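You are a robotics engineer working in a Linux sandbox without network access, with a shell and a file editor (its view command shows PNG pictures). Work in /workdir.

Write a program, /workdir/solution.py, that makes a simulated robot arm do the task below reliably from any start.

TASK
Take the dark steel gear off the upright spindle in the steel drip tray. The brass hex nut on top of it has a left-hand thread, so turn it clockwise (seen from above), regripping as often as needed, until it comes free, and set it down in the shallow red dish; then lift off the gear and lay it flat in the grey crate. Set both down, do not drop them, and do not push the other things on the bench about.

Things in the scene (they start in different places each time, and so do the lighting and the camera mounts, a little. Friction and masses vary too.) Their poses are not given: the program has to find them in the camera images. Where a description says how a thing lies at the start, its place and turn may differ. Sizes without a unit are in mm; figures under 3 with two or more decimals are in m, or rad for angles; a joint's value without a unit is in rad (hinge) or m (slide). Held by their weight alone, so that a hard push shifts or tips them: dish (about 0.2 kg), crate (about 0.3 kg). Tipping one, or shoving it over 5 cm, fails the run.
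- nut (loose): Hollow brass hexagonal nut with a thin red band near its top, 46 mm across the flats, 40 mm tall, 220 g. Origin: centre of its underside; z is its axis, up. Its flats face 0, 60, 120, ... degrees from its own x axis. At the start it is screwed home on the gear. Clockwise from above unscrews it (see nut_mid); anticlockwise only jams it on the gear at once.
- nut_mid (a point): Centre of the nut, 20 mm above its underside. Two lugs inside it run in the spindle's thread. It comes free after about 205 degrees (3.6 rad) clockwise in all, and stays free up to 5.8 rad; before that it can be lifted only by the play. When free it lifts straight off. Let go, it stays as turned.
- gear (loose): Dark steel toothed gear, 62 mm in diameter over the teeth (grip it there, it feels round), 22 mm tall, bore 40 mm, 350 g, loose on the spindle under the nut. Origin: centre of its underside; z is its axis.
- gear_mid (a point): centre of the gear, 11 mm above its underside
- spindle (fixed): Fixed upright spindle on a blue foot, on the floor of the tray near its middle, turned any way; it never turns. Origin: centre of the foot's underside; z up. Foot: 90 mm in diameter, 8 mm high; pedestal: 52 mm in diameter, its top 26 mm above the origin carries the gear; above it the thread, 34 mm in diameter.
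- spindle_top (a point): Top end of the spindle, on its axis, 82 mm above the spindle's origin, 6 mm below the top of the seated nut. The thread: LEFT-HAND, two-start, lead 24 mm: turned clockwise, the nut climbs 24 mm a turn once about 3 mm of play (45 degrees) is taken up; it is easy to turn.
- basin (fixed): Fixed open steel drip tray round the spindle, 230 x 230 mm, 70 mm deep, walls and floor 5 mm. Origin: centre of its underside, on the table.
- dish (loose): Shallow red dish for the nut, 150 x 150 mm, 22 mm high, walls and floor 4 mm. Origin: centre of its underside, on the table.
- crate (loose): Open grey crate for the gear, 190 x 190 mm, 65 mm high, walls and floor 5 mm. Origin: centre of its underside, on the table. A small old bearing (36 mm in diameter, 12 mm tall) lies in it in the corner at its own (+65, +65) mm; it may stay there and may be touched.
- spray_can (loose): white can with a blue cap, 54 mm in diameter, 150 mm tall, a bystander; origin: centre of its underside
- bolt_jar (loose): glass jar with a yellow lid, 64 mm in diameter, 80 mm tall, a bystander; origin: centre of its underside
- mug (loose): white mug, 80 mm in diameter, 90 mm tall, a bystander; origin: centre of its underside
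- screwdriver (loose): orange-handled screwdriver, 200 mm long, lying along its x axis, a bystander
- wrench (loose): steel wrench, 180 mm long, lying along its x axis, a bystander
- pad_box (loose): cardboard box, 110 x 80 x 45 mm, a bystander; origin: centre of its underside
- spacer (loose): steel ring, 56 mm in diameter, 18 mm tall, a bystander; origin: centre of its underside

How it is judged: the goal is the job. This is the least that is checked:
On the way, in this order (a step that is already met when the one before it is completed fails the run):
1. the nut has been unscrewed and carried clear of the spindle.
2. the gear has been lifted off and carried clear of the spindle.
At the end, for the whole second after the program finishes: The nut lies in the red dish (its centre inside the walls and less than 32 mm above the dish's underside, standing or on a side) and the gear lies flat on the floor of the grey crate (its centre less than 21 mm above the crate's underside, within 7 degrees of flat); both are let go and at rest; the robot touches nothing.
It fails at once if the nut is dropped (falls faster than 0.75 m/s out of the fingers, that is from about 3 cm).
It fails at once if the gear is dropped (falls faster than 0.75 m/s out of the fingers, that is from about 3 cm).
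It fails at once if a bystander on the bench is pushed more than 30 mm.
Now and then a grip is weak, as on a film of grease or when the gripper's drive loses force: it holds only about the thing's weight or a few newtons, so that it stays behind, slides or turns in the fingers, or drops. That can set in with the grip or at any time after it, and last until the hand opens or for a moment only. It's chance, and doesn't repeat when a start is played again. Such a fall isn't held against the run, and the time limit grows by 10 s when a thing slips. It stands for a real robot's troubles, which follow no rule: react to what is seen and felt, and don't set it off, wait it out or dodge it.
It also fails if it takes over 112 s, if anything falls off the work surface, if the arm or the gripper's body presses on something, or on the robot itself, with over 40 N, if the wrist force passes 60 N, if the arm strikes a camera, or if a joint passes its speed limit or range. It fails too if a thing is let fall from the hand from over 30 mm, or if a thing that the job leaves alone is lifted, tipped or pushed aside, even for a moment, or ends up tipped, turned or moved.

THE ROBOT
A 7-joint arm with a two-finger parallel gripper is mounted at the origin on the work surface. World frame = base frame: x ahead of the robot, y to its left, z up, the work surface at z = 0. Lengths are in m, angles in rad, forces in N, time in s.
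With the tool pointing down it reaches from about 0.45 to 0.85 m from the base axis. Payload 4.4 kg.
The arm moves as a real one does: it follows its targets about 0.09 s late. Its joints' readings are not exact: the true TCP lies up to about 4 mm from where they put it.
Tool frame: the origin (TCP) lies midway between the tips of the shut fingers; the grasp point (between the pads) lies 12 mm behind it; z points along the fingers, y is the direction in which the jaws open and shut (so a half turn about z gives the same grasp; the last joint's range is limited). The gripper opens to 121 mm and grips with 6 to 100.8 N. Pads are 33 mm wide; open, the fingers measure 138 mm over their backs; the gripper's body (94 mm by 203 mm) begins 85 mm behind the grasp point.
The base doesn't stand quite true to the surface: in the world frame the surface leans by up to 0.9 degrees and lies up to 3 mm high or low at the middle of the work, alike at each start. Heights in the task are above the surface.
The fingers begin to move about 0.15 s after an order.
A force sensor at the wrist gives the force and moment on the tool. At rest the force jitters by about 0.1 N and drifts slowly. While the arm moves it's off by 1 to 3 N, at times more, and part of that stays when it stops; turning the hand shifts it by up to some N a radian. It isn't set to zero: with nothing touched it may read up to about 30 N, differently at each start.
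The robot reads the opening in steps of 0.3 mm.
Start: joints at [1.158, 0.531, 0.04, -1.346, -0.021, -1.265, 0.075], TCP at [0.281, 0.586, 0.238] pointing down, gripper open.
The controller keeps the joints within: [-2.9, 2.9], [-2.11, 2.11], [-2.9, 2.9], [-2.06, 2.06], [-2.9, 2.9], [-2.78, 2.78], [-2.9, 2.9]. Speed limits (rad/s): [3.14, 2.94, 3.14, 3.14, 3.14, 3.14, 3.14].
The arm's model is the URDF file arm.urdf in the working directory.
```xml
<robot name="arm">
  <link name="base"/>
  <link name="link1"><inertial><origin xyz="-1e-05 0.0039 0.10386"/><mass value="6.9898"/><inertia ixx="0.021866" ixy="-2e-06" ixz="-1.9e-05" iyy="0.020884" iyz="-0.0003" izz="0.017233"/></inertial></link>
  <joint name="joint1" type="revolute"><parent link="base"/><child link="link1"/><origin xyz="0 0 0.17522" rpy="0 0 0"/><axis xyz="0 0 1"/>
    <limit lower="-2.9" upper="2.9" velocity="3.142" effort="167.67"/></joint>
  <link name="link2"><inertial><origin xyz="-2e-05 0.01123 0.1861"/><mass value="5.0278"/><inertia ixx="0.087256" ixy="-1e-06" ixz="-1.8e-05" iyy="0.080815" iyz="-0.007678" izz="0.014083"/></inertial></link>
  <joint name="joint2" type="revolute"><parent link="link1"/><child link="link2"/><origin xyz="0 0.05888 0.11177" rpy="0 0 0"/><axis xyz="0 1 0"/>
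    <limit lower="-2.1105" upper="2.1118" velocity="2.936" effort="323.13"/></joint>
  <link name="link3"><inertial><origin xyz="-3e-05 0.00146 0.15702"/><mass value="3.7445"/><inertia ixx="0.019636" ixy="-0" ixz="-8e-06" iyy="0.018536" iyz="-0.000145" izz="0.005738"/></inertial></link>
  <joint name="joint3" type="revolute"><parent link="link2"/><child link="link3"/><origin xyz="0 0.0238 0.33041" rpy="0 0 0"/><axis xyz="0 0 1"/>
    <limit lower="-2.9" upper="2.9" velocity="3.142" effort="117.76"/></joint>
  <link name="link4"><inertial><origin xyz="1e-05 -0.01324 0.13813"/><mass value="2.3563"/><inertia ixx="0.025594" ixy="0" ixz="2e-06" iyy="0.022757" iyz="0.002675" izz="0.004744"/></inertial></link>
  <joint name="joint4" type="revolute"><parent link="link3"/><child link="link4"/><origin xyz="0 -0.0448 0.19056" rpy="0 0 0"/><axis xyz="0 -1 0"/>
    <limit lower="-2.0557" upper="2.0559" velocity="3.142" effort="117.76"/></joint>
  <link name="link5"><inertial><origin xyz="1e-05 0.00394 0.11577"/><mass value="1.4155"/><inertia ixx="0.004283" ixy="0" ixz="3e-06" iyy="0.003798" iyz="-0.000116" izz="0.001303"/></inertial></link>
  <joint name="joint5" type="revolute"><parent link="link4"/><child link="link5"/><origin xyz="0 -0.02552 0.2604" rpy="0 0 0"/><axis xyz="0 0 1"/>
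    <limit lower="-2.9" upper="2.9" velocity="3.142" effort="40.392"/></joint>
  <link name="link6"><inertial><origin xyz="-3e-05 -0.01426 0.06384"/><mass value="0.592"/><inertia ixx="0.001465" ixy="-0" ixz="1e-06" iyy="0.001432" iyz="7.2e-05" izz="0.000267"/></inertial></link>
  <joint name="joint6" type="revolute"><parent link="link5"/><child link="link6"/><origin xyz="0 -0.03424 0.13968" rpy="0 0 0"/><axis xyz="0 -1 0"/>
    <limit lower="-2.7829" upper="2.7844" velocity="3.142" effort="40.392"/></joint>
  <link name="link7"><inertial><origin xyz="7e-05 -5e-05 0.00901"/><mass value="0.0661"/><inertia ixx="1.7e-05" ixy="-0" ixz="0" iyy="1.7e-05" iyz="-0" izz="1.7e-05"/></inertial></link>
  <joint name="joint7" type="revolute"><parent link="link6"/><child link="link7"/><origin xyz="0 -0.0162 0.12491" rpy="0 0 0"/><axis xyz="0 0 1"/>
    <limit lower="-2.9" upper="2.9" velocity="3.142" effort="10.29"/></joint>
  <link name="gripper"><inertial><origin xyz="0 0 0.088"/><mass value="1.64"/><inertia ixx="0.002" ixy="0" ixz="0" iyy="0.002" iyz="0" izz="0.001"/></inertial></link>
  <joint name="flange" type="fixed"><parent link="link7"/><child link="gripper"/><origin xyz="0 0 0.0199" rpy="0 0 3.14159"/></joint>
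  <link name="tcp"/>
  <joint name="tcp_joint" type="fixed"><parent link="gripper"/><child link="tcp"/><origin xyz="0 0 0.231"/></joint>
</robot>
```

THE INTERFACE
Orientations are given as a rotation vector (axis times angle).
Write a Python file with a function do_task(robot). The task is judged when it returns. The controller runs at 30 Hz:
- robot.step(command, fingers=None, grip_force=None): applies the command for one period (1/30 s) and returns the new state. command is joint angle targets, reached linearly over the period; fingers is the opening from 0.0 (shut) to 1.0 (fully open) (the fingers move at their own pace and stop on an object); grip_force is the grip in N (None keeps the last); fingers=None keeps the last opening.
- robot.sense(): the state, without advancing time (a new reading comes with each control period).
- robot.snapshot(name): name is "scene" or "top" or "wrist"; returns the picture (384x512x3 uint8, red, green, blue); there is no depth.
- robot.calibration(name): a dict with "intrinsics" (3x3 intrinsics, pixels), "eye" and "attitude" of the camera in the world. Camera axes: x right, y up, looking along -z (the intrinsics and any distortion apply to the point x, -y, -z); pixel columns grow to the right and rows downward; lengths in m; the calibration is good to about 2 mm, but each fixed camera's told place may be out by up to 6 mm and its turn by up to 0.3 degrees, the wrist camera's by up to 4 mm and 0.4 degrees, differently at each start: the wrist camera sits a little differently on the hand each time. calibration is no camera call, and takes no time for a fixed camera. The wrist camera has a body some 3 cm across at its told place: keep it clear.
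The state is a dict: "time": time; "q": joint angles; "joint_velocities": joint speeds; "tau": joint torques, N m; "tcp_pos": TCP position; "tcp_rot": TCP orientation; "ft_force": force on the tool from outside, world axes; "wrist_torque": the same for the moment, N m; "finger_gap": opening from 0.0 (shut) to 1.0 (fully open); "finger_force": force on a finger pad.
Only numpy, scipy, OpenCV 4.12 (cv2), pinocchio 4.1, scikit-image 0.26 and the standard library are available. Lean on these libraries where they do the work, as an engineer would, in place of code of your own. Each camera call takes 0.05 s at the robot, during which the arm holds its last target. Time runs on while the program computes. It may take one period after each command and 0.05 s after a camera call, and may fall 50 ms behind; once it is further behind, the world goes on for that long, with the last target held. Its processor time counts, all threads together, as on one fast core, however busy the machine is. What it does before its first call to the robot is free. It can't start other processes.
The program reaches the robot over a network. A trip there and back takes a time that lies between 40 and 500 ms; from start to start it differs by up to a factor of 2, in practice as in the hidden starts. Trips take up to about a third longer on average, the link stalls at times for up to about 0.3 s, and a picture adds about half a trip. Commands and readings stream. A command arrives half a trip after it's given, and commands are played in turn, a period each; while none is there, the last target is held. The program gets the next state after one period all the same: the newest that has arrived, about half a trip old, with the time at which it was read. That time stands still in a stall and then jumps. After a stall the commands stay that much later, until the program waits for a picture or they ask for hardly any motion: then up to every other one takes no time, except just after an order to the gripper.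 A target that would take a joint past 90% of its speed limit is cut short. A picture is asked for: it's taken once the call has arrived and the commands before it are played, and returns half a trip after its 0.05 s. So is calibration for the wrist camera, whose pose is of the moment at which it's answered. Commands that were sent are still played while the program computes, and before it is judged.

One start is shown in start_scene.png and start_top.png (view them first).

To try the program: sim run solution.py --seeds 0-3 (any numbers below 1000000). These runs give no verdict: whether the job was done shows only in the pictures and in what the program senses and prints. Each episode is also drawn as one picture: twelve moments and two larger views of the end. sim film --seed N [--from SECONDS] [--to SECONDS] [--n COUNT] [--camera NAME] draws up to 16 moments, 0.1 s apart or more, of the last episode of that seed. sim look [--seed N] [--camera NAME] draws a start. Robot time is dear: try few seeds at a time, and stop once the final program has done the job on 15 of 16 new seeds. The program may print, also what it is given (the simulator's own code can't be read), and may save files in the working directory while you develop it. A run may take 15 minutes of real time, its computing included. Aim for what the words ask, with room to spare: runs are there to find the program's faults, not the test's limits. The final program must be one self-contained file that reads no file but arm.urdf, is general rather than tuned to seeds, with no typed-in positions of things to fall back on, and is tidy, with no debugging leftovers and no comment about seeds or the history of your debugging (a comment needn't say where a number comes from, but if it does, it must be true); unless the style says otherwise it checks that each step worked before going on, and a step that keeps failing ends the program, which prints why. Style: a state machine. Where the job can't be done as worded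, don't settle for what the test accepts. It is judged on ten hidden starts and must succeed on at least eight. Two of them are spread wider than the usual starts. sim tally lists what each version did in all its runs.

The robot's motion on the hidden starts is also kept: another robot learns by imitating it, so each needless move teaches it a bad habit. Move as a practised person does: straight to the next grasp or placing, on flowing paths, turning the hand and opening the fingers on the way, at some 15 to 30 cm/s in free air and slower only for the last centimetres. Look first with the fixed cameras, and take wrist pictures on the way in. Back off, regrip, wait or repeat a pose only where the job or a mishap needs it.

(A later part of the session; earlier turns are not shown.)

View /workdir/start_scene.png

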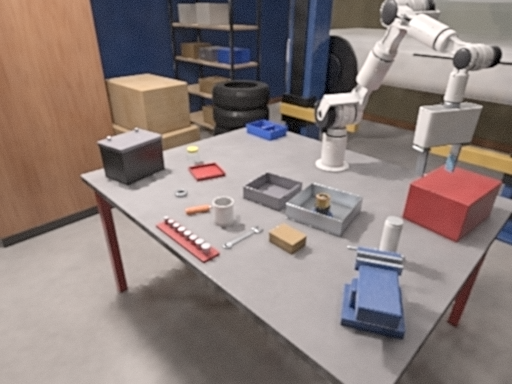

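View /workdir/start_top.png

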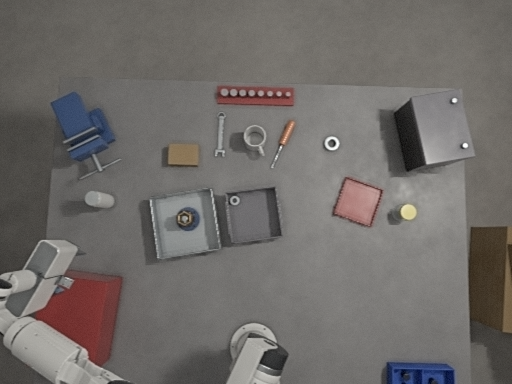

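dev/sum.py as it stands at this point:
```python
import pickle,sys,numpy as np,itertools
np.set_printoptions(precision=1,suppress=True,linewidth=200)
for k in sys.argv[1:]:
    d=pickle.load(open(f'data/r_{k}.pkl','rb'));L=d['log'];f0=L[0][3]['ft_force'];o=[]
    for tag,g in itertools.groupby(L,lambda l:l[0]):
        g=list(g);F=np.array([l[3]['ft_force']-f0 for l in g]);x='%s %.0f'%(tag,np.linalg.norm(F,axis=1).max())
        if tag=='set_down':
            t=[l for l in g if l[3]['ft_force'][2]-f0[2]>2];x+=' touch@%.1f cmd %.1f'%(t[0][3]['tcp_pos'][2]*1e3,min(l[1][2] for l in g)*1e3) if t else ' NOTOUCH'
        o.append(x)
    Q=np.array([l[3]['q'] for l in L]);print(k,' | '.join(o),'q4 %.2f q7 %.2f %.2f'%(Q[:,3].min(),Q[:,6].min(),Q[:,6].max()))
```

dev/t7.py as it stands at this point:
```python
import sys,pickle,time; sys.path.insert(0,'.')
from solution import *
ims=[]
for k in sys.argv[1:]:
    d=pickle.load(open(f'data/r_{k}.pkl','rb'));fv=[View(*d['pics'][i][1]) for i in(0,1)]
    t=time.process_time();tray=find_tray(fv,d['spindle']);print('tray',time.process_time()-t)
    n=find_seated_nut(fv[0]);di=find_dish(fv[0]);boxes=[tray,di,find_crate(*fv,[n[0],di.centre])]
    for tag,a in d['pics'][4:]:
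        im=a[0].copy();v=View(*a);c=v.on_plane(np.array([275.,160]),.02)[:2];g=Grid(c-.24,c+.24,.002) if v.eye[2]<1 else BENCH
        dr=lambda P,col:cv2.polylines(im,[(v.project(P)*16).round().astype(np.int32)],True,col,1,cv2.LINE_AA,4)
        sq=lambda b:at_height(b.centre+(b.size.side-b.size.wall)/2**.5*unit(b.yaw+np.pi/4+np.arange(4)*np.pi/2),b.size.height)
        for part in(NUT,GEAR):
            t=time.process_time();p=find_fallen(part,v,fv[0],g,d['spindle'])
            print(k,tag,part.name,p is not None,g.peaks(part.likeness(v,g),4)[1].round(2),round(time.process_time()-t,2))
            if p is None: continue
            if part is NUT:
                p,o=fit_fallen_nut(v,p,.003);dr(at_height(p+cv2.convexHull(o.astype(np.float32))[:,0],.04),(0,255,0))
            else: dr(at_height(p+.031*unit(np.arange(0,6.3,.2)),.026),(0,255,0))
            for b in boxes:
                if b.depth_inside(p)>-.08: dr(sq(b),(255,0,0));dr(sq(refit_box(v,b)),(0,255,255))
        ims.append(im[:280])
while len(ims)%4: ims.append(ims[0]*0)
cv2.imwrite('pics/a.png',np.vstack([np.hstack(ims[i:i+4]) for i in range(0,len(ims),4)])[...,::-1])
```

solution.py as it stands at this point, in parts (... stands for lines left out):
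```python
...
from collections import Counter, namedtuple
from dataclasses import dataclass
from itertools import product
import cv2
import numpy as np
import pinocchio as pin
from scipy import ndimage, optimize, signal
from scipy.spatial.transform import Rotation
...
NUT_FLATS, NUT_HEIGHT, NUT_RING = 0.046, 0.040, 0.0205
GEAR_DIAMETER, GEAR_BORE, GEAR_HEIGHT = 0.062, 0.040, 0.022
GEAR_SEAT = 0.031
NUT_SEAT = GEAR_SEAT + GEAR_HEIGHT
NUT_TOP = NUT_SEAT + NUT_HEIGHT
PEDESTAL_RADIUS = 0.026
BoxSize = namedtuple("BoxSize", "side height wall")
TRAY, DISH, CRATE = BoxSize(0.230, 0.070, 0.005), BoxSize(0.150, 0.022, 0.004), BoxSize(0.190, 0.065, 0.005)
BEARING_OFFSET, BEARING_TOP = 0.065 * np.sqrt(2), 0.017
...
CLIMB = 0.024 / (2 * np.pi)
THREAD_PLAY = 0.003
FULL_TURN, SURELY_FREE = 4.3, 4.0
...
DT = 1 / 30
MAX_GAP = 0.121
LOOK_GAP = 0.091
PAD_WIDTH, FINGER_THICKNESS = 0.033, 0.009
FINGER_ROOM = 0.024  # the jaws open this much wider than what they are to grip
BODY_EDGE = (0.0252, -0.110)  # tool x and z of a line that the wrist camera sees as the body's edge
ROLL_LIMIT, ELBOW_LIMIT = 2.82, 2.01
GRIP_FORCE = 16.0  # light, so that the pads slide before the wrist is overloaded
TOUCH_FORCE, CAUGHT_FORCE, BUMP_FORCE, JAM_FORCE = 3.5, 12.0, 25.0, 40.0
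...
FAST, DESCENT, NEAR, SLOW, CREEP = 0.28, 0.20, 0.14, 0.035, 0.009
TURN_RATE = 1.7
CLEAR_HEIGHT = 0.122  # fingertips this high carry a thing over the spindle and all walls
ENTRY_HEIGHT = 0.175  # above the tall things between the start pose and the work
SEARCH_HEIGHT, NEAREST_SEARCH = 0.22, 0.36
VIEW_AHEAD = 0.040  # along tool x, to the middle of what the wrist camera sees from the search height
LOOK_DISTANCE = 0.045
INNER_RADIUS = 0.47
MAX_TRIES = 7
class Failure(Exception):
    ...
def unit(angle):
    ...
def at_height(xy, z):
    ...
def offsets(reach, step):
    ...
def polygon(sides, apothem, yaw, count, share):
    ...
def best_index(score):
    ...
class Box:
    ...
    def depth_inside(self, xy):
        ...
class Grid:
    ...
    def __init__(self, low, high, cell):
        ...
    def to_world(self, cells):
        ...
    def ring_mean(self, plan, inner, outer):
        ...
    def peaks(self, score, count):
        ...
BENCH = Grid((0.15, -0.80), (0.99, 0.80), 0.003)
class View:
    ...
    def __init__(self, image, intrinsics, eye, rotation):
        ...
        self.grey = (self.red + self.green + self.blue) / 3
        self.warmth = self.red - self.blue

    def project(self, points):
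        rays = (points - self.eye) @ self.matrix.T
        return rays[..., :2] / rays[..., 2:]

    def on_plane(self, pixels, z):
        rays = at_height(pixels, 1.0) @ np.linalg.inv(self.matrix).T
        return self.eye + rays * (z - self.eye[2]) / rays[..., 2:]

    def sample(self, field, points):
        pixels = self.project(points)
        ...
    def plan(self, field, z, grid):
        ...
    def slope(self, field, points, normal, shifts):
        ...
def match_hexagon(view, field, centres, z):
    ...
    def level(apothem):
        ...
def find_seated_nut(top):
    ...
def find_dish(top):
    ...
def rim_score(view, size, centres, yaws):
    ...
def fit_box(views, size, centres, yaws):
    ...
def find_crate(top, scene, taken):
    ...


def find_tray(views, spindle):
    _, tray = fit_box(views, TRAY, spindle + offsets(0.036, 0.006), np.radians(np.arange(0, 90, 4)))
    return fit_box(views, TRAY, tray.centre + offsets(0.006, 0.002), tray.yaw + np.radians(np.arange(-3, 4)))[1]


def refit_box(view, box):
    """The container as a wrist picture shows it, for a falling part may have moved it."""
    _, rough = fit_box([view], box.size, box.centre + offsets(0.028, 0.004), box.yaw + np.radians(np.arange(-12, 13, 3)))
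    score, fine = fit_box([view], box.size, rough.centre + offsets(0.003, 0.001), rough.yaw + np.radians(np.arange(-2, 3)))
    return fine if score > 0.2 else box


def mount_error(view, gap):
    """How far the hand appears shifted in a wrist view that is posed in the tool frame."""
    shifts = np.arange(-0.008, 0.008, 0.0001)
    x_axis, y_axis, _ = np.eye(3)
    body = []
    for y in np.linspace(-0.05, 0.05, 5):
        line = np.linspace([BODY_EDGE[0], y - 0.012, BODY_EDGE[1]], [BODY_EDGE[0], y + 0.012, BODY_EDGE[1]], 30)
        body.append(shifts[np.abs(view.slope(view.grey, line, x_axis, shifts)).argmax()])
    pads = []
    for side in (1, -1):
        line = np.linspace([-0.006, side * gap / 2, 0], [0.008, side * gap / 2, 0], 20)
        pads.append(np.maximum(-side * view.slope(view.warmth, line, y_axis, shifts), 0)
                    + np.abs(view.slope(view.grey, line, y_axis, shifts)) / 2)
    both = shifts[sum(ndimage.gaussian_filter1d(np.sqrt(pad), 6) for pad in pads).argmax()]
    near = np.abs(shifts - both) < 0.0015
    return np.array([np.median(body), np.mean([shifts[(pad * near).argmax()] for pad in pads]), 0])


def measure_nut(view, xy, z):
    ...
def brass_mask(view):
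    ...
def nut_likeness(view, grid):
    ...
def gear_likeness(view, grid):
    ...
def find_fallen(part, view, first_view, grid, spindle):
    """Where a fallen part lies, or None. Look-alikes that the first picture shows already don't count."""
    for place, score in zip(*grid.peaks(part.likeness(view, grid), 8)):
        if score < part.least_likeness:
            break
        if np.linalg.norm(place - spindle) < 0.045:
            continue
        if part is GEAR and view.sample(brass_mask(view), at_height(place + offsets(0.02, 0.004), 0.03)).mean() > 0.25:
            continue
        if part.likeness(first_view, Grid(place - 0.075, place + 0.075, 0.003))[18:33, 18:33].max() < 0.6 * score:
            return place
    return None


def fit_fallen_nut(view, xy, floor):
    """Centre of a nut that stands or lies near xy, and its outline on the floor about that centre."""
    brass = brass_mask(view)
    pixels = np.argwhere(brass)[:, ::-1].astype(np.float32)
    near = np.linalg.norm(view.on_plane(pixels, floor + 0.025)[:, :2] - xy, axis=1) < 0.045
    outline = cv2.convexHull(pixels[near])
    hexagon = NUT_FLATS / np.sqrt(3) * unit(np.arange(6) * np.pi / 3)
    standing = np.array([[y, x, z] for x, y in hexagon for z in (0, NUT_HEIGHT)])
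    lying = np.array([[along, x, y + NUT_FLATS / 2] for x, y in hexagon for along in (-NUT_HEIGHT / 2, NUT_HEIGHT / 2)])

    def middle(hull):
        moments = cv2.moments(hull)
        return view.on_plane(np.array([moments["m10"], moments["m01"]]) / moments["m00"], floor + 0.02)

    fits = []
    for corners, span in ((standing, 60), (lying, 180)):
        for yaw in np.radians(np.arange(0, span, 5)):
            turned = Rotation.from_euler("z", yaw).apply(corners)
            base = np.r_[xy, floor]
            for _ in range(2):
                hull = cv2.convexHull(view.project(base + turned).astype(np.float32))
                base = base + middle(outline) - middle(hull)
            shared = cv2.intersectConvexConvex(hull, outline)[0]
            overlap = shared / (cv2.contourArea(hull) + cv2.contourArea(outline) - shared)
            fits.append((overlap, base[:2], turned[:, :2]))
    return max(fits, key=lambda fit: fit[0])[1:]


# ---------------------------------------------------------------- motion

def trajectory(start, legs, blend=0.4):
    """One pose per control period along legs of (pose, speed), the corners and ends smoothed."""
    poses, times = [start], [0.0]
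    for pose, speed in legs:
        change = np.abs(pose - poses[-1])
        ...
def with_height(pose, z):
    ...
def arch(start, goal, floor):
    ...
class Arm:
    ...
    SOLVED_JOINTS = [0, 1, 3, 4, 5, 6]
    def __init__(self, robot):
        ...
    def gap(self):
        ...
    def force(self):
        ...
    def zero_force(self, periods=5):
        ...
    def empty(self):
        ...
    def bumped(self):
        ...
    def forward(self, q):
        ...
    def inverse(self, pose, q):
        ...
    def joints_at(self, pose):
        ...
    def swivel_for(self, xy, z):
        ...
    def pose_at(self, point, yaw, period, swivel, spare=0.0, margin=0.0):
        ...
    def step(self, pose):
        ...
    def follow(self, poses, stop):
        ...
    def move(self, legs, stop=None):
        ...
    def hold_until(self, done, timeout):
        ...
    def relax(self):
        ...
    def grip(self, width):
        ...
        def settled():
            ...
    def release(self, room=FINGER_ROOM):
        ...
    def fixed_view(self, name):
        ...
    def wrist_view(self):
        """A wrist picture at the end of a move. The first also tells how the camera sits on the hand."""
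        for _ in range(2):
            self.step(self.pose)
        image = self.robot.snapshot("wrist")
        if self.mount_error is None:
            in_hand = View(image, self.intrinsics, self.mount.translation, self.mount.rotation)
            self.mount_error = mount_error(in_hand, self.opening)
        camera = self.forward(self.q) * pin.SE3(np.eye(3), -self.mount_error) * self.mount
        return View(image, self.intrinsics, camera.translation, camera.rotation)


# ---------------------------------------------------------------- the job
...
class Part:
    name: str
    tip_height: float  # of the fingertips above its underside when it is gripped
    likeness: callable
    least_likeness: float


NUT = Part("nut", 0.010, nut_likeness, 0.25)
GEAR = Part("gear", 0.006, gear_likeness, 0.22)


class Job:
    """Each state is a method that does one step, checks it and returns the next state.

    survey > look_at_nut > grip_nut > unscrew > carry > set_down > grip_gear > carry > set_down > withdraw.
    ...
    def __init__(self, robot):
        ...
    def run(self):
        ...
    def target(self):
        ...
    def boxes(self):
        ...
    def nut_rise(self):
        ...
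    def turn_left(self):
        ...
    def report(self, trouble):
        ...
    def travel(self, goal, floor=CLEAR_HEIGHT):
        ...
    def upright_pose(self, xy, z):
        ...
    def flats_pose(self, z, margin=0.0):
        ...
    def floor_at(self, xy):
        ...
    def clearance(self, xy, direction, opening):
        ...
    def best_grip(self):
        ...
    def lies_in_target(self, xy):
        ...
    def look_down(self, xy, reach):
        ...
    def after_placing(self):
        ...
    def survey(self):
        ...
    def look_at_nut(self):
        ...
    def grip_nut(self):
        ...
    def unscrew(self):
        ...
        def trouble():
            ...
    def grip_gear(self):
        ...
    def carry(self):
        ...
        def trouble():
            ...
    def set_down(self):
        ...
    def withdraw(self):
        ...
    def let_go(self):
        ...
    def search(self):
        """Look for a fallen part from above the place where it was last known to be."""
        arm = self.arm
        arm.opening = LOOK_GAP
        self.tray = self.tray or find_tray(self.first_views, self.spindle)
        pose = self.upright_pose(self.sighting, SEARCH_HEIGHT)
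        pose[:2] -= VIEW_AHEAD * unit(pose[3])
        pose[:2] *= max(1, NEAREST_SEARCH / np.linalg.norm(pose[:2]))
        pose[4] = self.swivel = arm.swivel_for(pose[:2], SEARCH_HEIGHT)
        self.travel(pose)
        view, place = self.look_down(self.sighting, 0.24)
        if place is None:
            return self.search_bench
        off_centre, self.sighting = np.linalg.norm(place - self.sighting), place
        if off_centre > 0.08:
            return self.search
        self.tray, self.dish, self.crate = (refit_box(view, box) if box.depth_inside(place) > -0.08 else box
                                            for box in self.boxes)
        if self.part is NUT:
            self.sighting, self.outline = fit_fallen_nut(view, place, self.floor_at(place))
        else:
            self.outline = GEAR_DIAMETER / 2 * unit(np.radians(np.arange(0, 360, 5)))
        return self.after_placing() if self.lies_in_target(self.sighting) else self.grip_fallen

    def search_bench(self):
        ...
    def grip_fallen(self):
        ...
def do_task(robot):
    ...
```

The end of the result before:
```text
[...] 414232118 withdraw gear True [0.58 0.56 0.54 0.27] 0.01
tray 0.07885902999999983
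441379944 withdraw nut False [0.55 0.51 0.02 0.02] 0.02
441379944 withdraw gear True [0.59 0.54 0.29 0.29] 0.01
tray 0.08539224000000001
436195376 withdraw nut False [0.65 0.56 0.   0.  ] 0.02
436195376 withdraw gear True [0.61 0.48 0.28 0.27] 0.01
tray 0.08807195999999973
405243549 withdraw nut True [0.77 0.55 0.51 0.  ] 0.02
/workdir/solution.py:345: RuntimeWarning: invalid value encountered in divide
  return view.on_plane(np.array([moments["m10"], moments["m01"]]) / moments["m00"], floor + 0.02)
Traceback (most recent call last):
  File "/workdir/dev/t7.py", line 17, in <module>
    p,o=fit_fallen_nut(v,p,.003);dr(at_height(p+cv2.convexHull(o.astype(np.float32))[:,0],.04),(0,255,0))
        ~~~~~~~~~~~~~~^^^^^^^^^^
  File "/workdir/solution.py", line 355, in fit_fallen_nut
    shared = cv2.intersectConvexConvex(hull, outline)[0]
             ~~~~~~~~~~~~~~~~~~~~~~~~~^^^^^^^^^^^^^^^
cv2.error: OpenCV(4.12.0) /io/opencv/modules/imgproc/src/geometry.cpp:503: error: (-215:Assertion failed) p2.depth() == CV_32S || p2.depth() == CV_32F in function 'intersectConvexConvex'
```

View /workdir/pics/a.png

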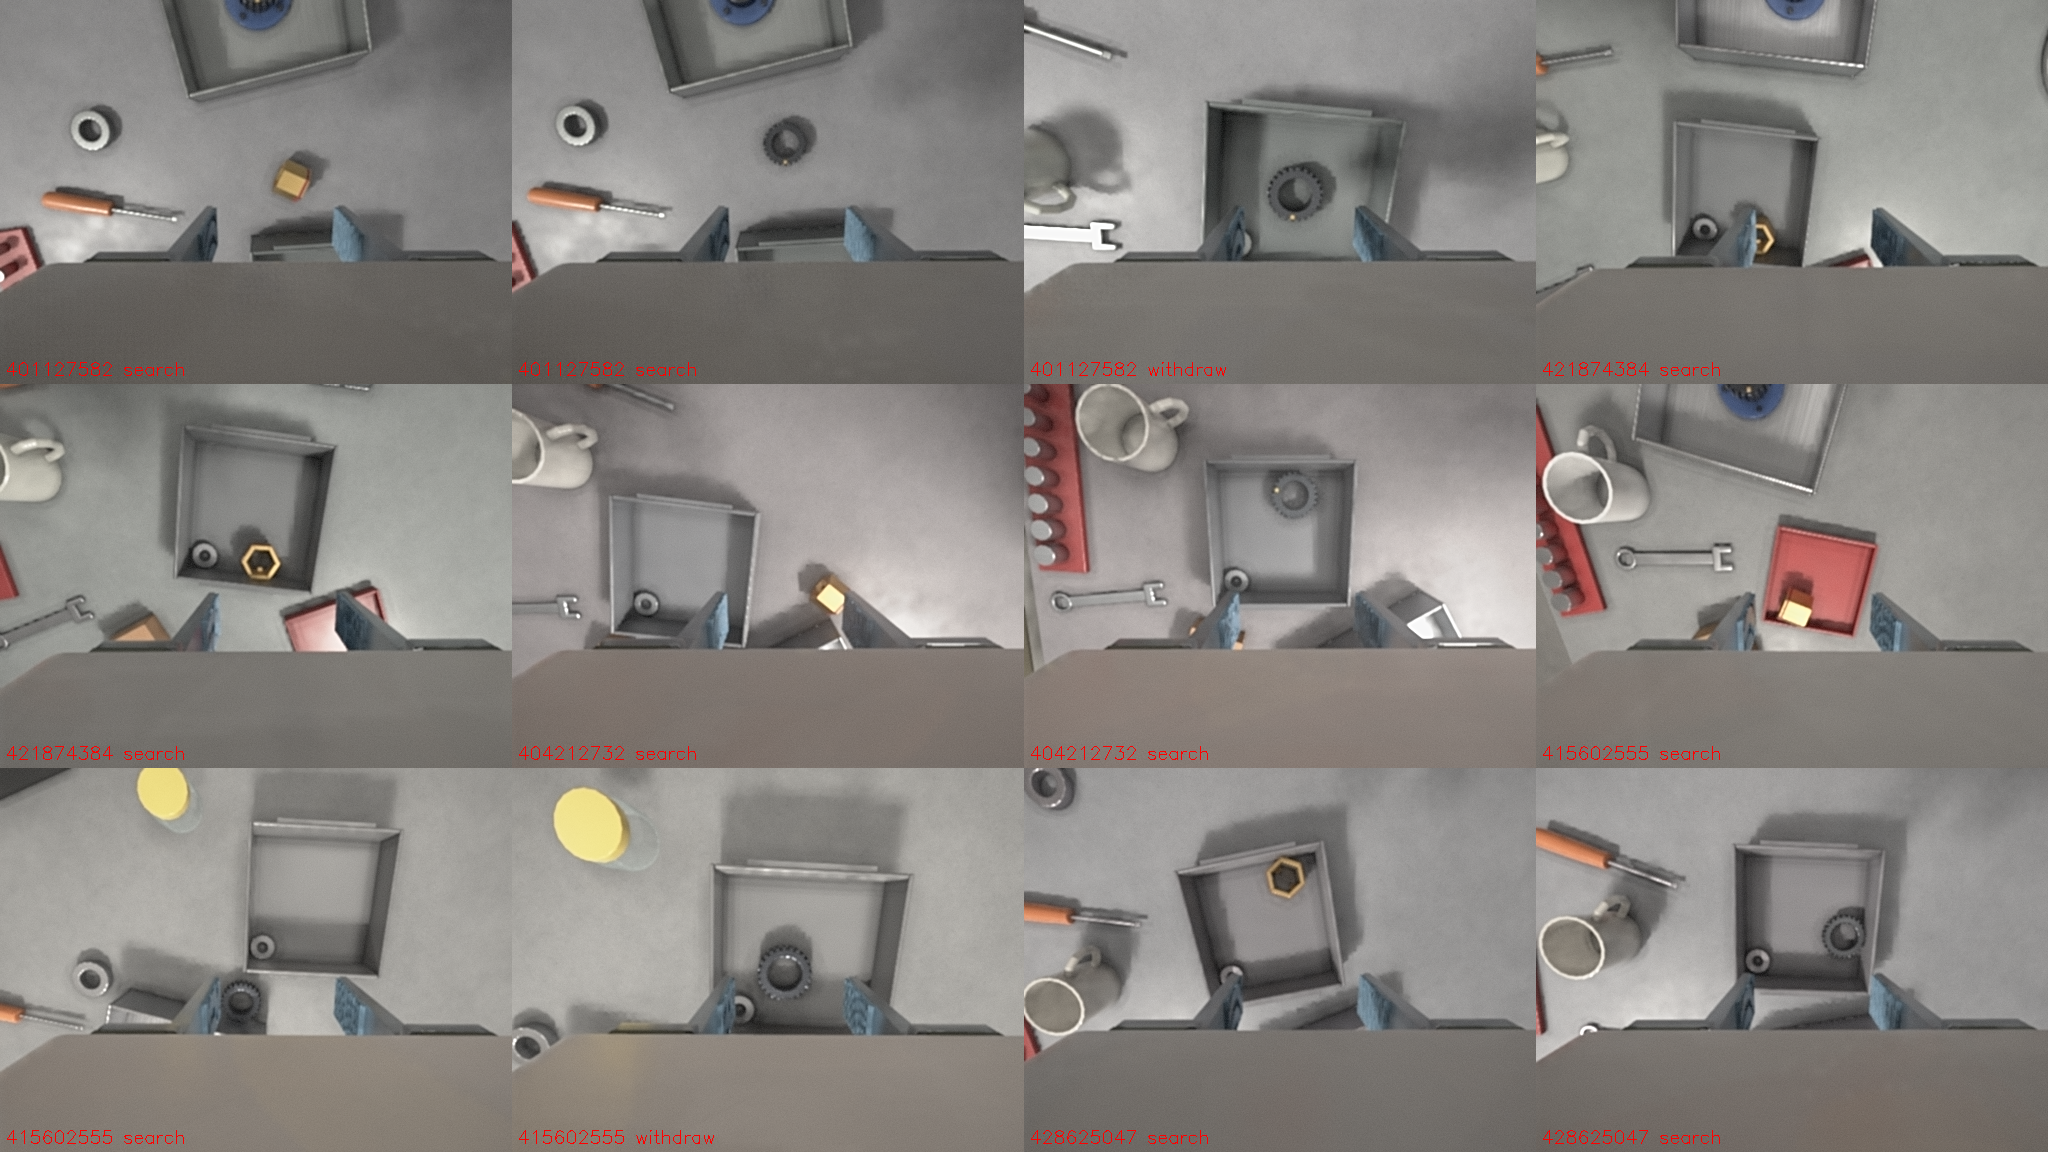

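```bash
cd /workdir; python3 - <<'E'
exec(open('dev/ed.py').read())
rep("    def on_plane(",'''    def shows(self, point):
        pixel = self.project(point)
        return np.all((pixel > 0) & (pixel < self.grey.shape[::-1]))

    def on_plane(''')
rep("if np.linalg.norm(place - spindle) < 0.045:","if np.linalg.norm(place - spindle) < 0.045 or not view.shows(at_height(place, 0.03)):")
rep("gear_likeness, 0.22)","gear_likeness, 0.38)")
between("        if self.mount_error is None:\n            in_hand","\n\n# ----",'''        in_hand = View(image, self.intrinsics, self.mount.translation, self.mount.rotation)
        if self.mount_error is None:
            self.mount_error = mount_error(in_hand, self.opening)
        body_row = int(in_hand.project(np.insert(BODY_EDGE, 1, 0) + self.mount_error)[1])
        camera = self.forward(self.q) * pin.SE3(np.eye(3), -self.mount_error) * self.mount
        return View(image[:body_row - 2], self.intrinsics, camera.translation, camera.rotation)
''')
save()
E
python3 - <<'E'
s=open('dev/t7.py').read()
s=s.replace("im=a[0].copy();v=View(*a)","\n        if abs(a[2][0]-.0767)<.001: continue\n        im=np.zeros((384,512,3),np.uint8);im[:len(a[0])]=a[0];v=View(a[0][:262] if a[2][2]<1 else a[0],*a[1:])")
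s=s.replace("g.peaks(part.likeness(v,g),4)[1].round(2)","[(round(float(b),2),round(float(part.likeness(fv[0],Grid(a-.075,a+.075,.003))[18:33,18:33].max()),2)) for a,b in zip(*g.peaks(part.likeness(v,g),4))]")
open('dev/t7.py','w').write(s)
E
python3 dev/t7.py 401127582 421874384 404212732 415602555 428625047 414232118 441379944 436195376 405243549 | grep -v tray
```

View /workdir/pics/a.png

```text
401127582 search nut True [(0.9, 0.0), (0.14, 0.64), (0.14, 0.64), (0.14, 0.64)] 0.03
401127582 search gear False [(0.45, 0.02), (0.35, 0.46), (0.34, 0.57), (0.27, 0.0)] 0.02
401127582 search nut False [(0.0, 0.0), (0.0, 0.0), (0.0, 0.0), (0.0, 0.0)] 0.02
401127582 search gear True [(0.67, 0.0), (0.54, 0.01), (0.32, 0.53), (0.31, 0.52)] 0.02
401127582 withdraw nut False [(0.0, 0.0), (0.0, 0.0), (0.0, 0.0), (0.0, 0.0)] 0.02
401127582 withdraw gear True [(0.62, 0.09), (0.52, 0.08), (0.43, 0.02), (0.27, 0.17)] 0.02
421874384 search nut True [(0.45, 0.0), (0.25, 0.0), (0.25, 0.0), (0.0, 0.0)] 0.02
421874384 search gear False [(0.5, 0.47), (0.35, 0.09), (0.26, 0.1), (0.26, 0.02)] 0.01
421874384 search nut True [(0.85, 0.0), (0.6, 0.53), (0.0, 0.0), (0.0, 0.0)] 0.02
421874384 search gear False [(0.58, 0.06), (0.4, 0.47), (0.25, 0.1), (0.25, 0.18)] 0.01
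404212732 search nut True [(0.77, 0.0), (0.0, 0.0), (0.0, 0.0), (0.0, 0.0)] 0.02
404212732 search gear False [(0.33, 0.07), (0.3, 0.04), (0.3, 0.38), (0.27, 0.04)] 0.02
404212732 search nut False [(0.14, 0.46), (0.14, 0.53), (0.14, 0.54), (0.14, 0.54)] 0.02
404212732 search gear True [(0.53, 0.09), (0.27, 0.44), (0.24, 0.13), (0.23, 0.13)] 0.02
415602555 search nut True [(0.72, 0.0), (0.17, 0.55), (0.17, 0.52), (0.17, 0.55)] 0.03
415602555 search gear False [(0.34, 0.14), (0.31, 0.21), (0.29, 0.17), (0.28, 0.18)] 0.02
415602555 search nut False [(0.82, 1.0), (0.0, 0.0), (0.0, 0.0), (0.0, 0.0)] 0.02
415602555 search gear True [(0.55, 0.16), (0.46, 0.14), (0.29, 0.33), (0.28, 0.32)] 0.02
415602555 withdraw nut False [(1.0, 1.0), (1.0, 1.0), (1.0, 1.0), (1.0, 1.0)] 0.04
415602555 withdraw gear True [(0.6, 0.07), (0.25, 0.11), (0.23, 0.18), (0.22, 0.28)] 0.02
428625047 search nut True [(0.7, 0.0), (0.0, 0.0), (0.0, 0.0), (0.0, 0.0)] 0.02
428625047 search gear False [(0.42, 0.07), (0.24, 0.22), (0.22, 0.13), (0.2, 0.08)] 0.01
428625047 search nut False [(0.0, 0.0), (0.0, 0.0), (0.0, 0.0), (0.0, 0.0)] 0.02
428625047 search gear True [(0.57, 0.11), (0.32, 0.42), (0.25, 0.2), (0.2, 0.14)] 0.02
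414232118 withdraw nut False [(0.54, 0.54), (0.52, 0.53), (0.0, 0.0), (0.0, 0.0)] 0.03
414232118 withdraw gear True [(0.58, 0.03), (0.56, 0.01), (0.54, 0.01), (0.27, 0.09)] 0.02
441379944 withdraw nut False [(0.55, 0.53), (0.51, 0.52), (0.02, 0.0), (0.02, 0.0)] 0.03
441379944 withdraw gear True [(0.59, 0.04), (0.54, 0.02), (0.29, 0.13), (0.29, 0.12)] 0.02
436195376 withdraw nut False [(0.65, 0.53), (0.56, 0.53), (0.0, 0.0), (0.0, 0.0)] 0.03
436195376 withdraw gear True [(0.61, 0.08), (0.48, 0.03), (0.28, 0.15), (0.27, 0.18)] 0.02
405243549 withdraw nut False [(0.77, 1.0), (0.55, 0.0), (0.51, 0.71), (0.0, 0.0)] 0.02
405243549 withdraw gear True [(0.62, 0.06), (0.45, 0.03), (0.32, 0.23), (0.31, 0.13)] 0.02
```

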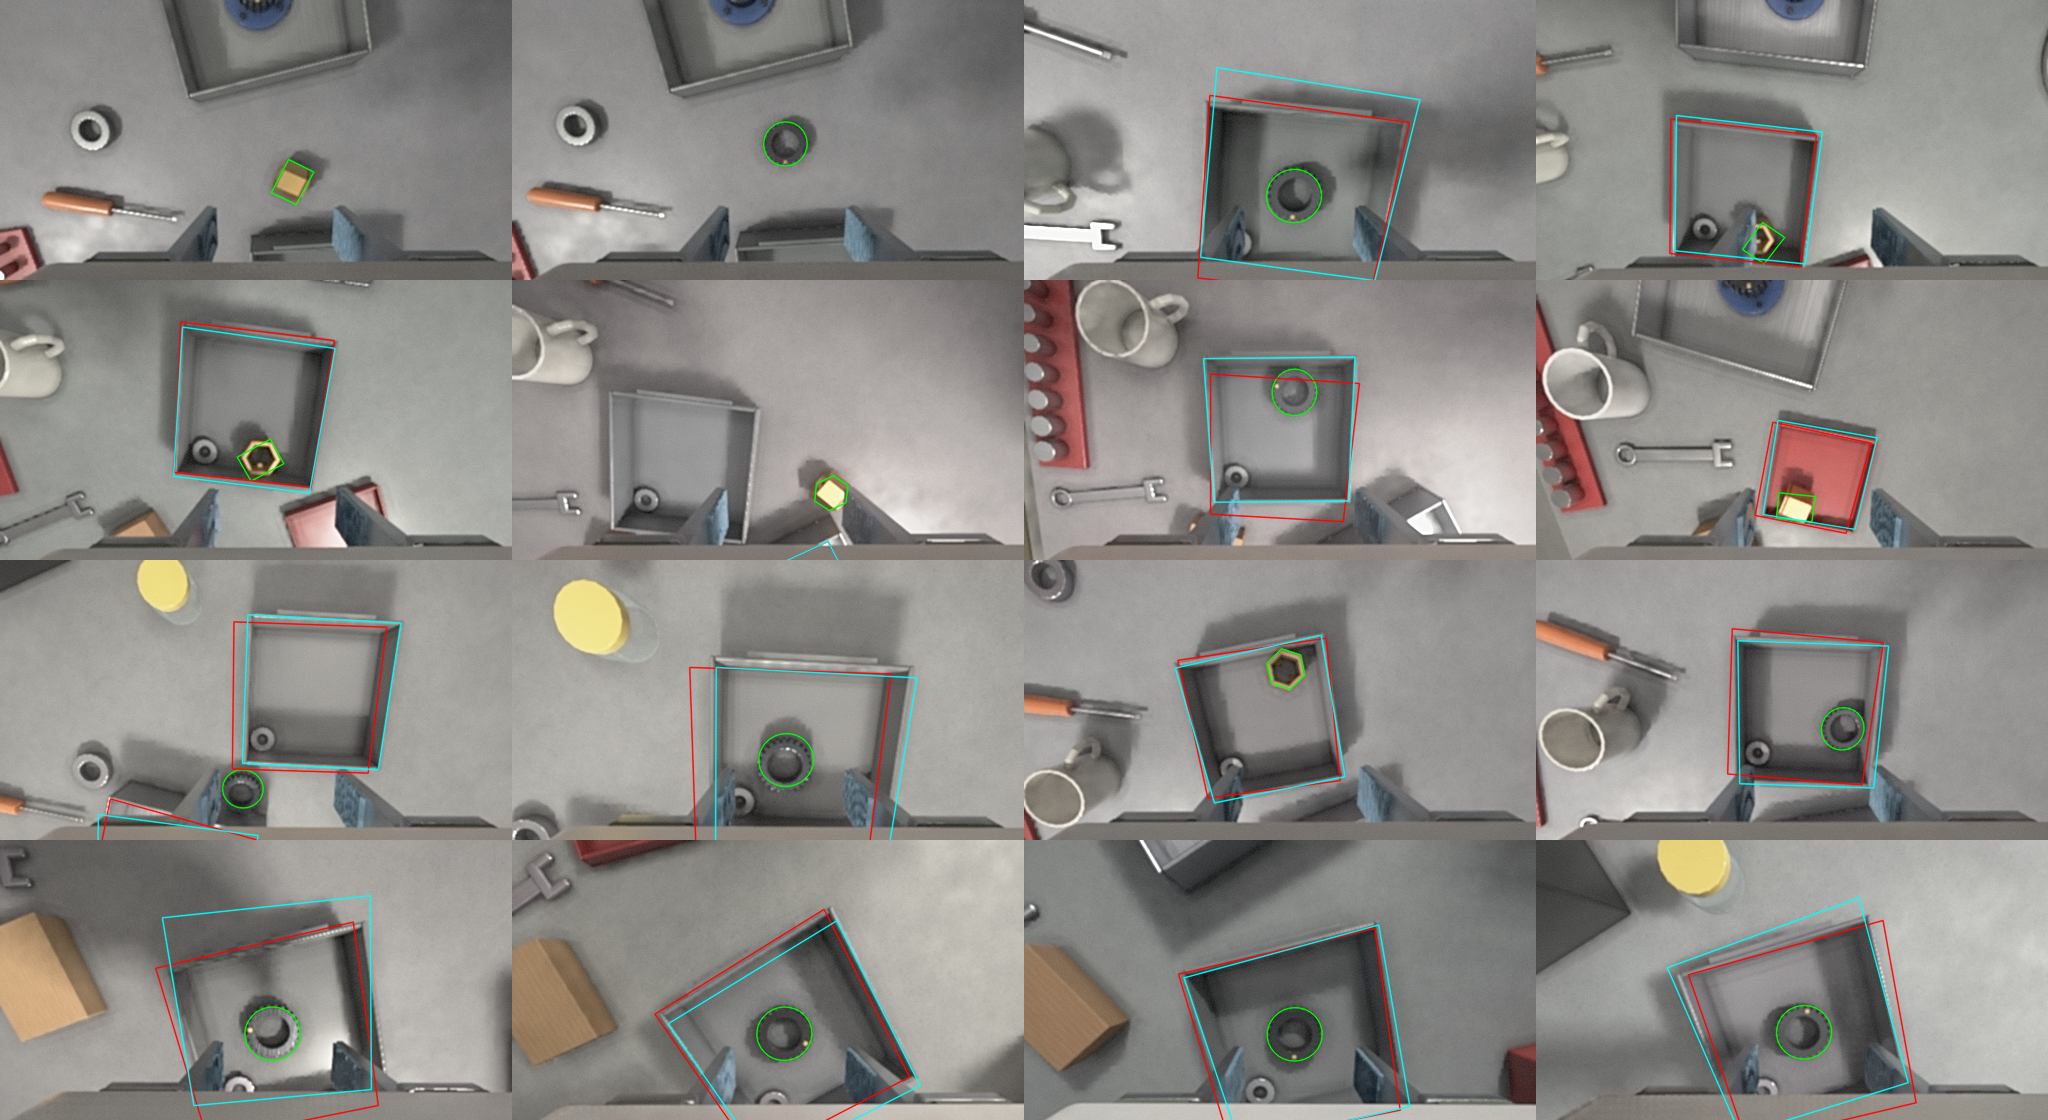

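```bash
cd /workdir; python3 - <<'E'
exec(open('dev/ed.py').read())
between("def fit_fallen_nut(","# ---------------------------------------------------------------- motion",'''def fit_fallen_nut(view, xy, floor):
    """Centre of a nut that stands or lies near xy, and its outline on the floor about that centre."""
    corners = NUT_FLATS / np.sqrt(3) * unit(np.arange(6) * np.pi / 3)
    standing = measure_nut(view, xy, floor + NUT_HEIGHT)
    if standing is not None:
        return standing[0], Rotation.from_euler("z", standing[1] + np.pi / 6).apply(at_height(corners, 0))[:, :2]

    def middle(hull):
        moments = cv2.moments(hull)
        return view.on_plane(np.array([moments["m10"], moments["m01"]]) / moments["m00"], floor + NUT_FLATS / 2)

    pixels = np.argwhere(brass_mask(view))[:, ::-1].astype(np.float32)
    near = np.linalg.norm(view.on_plane(pixels, floor + NUT_FLATS / 2)[:, :2] - xy, axis=1) < 0.045
    seen = cv2.convexHull(pixels[near])
    lying = np.array([[end * NUT_HEIGHT / 2, x, y + NUT_FLATS / 2] for x, y in corners for end in (-1, 1)])
    fits = []
    for yaw in np.radians(np.arange(0, 180, 5)):
        shape, base = Rotation.from_euler("z", yaw).apply(lying), np.r_[xy, floor]
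        for _ in range(2):
            hull = cv2.convexHull(view.project(base + shape).astype(np.float32))
            base = base + middle(seen) - middle(hull)
        shared = cv2.intersectConvexConvex(hull, seen)[0]
        fits.append((shared / (cv2.contourArea(hull) + cv2.contourArea(seen) - shared), base[:2], shape[:, :2]))
    return max(fits, key=lambda fit: fit[0])[1:]


''')
between("def refit_box(","def mount_error",'''def refit_box(view, box):
    """The container as a wrist picture shows it, if its whole rim is in view: a falling part may have moved it."""
    rim = box.centre + polygon(4, box.size.side / 2, box.yaw, 3, 0.8)[0]
    if not view.shows(at_height(rim, box.size.height)):
        return box
    fitted = box
    for reach, step, turn in ((0.028, 0.004, 0.21), (0.003, 0.001, 0.035)):
        score, fitted = fit_box([view], box.size, fitted.centre + offsets(reach, step),
                                fitted.yaw + np.linspace(-turn, turn, 9))
    return fitted if score > 0.25 else box


''')
rep('''    def shows(self, point):
        pixel = self.project(point)
        return np.all((pixel > 0) & (pixel < self.grey.shape[::-1]))''','''    def shows(self, points):
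        pixels = self.project(points)
        return np.all((pixels > 0) & (pixels < self.grey.shape[::-1]))''')
rep("        pose = self.upright_pose(self.sighting, SEARCH_HEIGHT)\n",'''        around = [box.centre for box in self.boxes if box.depth_inside(self.sighting) > 0]
        pose = self.upright_pose(np.mean([self.sighting, *around], 0), SEARCH_HEIGHT)
''')
save()
E
sed -i 's/p,o=fit_fallen_nut(v,p,.003);/p,o=fit_fallen_nut(v,p,.003);print("   hex",match_hexagon(v,v.warmth+v.grey,p+offsets(.02,.002),.043)[2],measure_nut(v,p,.043));/' dev/t7.py; python3 dev/t7.py 401127582 421874384 404212732 415602555 428625047 | grep hex
cat > dev/inj2.py <<'E'

_st={}
def _once(k,cond,n):
    if cond and k not in _st: _st[k]=n
    if _st.get(k,0)>0: _st[k]-=1;return True
def _inject(s,q,f,g):
    j=s.job;z=j.arm.pose[2]
    if _once('turn',s.tag=='unscrew' and q[6]>-.5,40) and s.tag=='unscrew': f=.55
    if _once('lift',s.tag=='carry' and j.part is NUT,14): f=.45
    if _once('glift',s.tag=='carry' and j.part is GEAR and z>.06,5): f=.58
    return q,f,g
E
cat > dev/inj3.py <<'E'

_st={}
_u=Job.unscrew
def _short(self):
    if 'u' not in _st: _st['u']=1;self.turned+=1.3
    return _u(self)
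_short.__name__='unscrew';Job.unscrew=_short
_ld=Job.look_down
def _blind(self,*a):
    v,p=_ld(self,*a)
    if self.part.name not in _st: _st[self.part.name]=1;p=None
    return v,p
Job.look_down=_blind
def _inject(s,q,f,g):
    j=s.job
    if s.tag=='carry':
        n=_st.setdefault(j.part.name+'d',[0])
        if n[0]==0 and np.linalg.norm(j.arm.pose[:2]-j.spindle)>.02: n[0]=1
        if 0<n[0]<7: n[0]+=1;f=f+.12
    return q,f,g
E
cat solution.py dev/inj2.py dev/wrap.py > e1.py && sim run e1.py --seeds 9-10 | tee dev/out.txt; cat solution.py dev/inj3.py dev/wrap.py > e1.py && sim run e1.py --seeds 11-12 | tee -a dev/out.txt; K=$(grep -oE "^ +[0-9]{9}" dev/out.txt); python3 dev/sum.py $K; python3 dev/t7.py $K >/dev/null
```

View /workdir/pics/a.png

```text
   hex 0.06327438 None
   hex 0.3487816 None
   hex 0.85207224 (array([0.5319022 , 0.17340182]), np.float64(0.3480164196017008))
   hex 0.11737347 None
   hex 0.14013433 None
   hex 0.7110472 (array([ 0.46622042, -0.11573632]), np.float64(0.09114128618127912))
seed 9: ran (30.97 s, 0.16 s of it while the program computed)
  peaks (forces smoothed over 0.04 s; joint_speed as a share of its limit): {'wrist_N': 10.13, 'joint_speed': 0.61}
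  printed:
    9.1 s: the nut did not follow the fingers
    17.0 s: the nut slipped or stuck
    stopped: the point [ 0.2   -0.855  0.22 ] is out of reach
    survey@0.0 look_at_nut@0.0 grip_nut@5.5 unscrew@7.6 look_at_nut@10.3 grip_nut@11.3 unscrew@13.5 carry@15.7 let_go@17.0 search@17.0 search_bench@18.2 search@22.6 search@29.0
    414543574 spindle [ 0.569 -0.389] mount [-1.1  1.9  0. ] swivel 0.04
seed 10: ran (29.16 s, 0.15 s of it while the program computed)
  peaks (forces smoothed over 0.04 s; joint_speed as a share of its limit): {'wrist_N': 3.68, 'joint_speed': 0.63}
  printed:
    8.5 s: the nut did not follow the fingers
    16.1 s: the nut slipped or stuck
    stopped: the point [ 0.22  -0.855  0.22 ] is out of reach
    survey@0.0 look_at_nut@0.0 grip_nut@4.8 unscrew@7.1 look_at_nut@9.7 grip_nut@10.6 unscrew@12.8 carry@14.9 let_go@16.1 search@16.1 search_bench@17.2 search@21.1 search@27.3
    440942119 spindle [ 0.585 -0.301] mount [-1.6 -3.1  0. ] swivel 0.04
seed 9 drawn, picture: /workdir/pics/film_44_9.png
seed 10 drawn, picture: /workdir/pics/film_44_10.png
2 run
seed 11: ran (43.28 s, 0.16 s of it while the program computed)
  peaks (forces smoothed over 0.04 s; joint_speed as a share of its limit): {'wrist_N': 21.7, 'joint_speed': 0.55}
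  printed:
    9.6 s: the thread still holds the nut
    9.6 s: the nut slipped or stuck
    22.2 s: the gear slipped or stuck
    done: the nut is in the dish and the gear in the crate
    survey@0.0 look_at_nut@0.0 grip_nut@4.3 unscrew@6.5 carry@8.6 let_go@9.6 look_at_nut@9.6 grip_nut@10.3 unscrew@12.3 carry@13.4 set_down@15.3 grip_gear@17.1 carry@20.5 let_go@22.2 search@22.2 search_bench@23.4 search@26.5 grip_fallen@30.0 carry@36.2 set_down@38.9 withdraw@40.4
    411095819 spindle [ 0.419 -0.119] mount [-2.8  1.8  0. ] swivel -0.56
seed 12: ran (48.12 s, 0.16 s of it while the program computed)
  peaks (forces smoothed over 0.04 s; joint_speed as a share of its limit): {'wrist_N': 22.1, 'joint_speed': 0.54}
  printed:
    10.1 s: the thread still holds the nut
    10.1 s: the nut slipped or stuck
    25.6 s: the gear slipped or stuck
    done: the nut is in the dish and the gear in the crate
    survey@0.0 look_at_nut@0.0 grip_nut@4.7 unscrew@7.0 carry@9.1 let_go@10.1 look_at_nut@10.1 grip_nut@11.1 unscrew@13.2 carry@14.3 set_down@17.3 grip_gear@19.3 carry@23.8 let_go@25.6 search@25.6 search_bench@26.8 search@30.2 grip_fallen@34.2 carry@40.8 set_down@43.3 withdraw@45.1
    423850738 spindle [ 0.463 -0.18 ] mount [-0.3  0.7  0. ] swivel 0.04
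seed 11 drawn, picture: /workdir/pics/film_46_11.png
seed 12 drawn, picture: /workdir/pics/film_46_12.png
2 run
414543574 look_at_nut 4 | grip_nut 2 | unscrew 4 | look_at_nut 3 | grip_nut 4 | unscrew 11 | carry 8 | search 4 | search_bench 5 | search 6 q4 -1.86 q7 -1.66 2.65
440942119 look_at_nut 3 | grip_nut 2 | unscrew 4 | look_at_nut 4 | grip_nut 2 | unscrew 5 | carry 4 | search 4 | search_bench 4 | search 6 q4 -1.89 q7 -1.65 2.65
411095819 look_at_nut 5 | grip_nut 3 | unscrew 12 | carry 20 | look_at_nut 4 | grip_nut 2 | unscrew 2 | carry 5 | set_down 19 touch@15.5 cmd 11.1 | grip_gear 3 | carry 8 | search 4 | search_bench 4 | search 4 | grip_fallen 4 | carry 6 | set_down 22 touch@14.4 cmd 10.3 | withdraw 3 q4 -1.99 q7 -2.65 1.64
423850738 look_at_nut 5 | grip_nut 3 | unscrew 13 | carry 21 | look_at_nut 4 | grip_nut 2 | unscrew 5 | carry 5 | set_down 20 touch@13.4 cmd 9.2 | grip_gear 4 | carry 7 | search 4 | search_bench 5 | search 4 | grip_fallen 4 | carry 5 | set_down 23 touch@11.5 cmd 6.7 | withdraw 3 q4 -2.00 q7 -1.85 2.59
```

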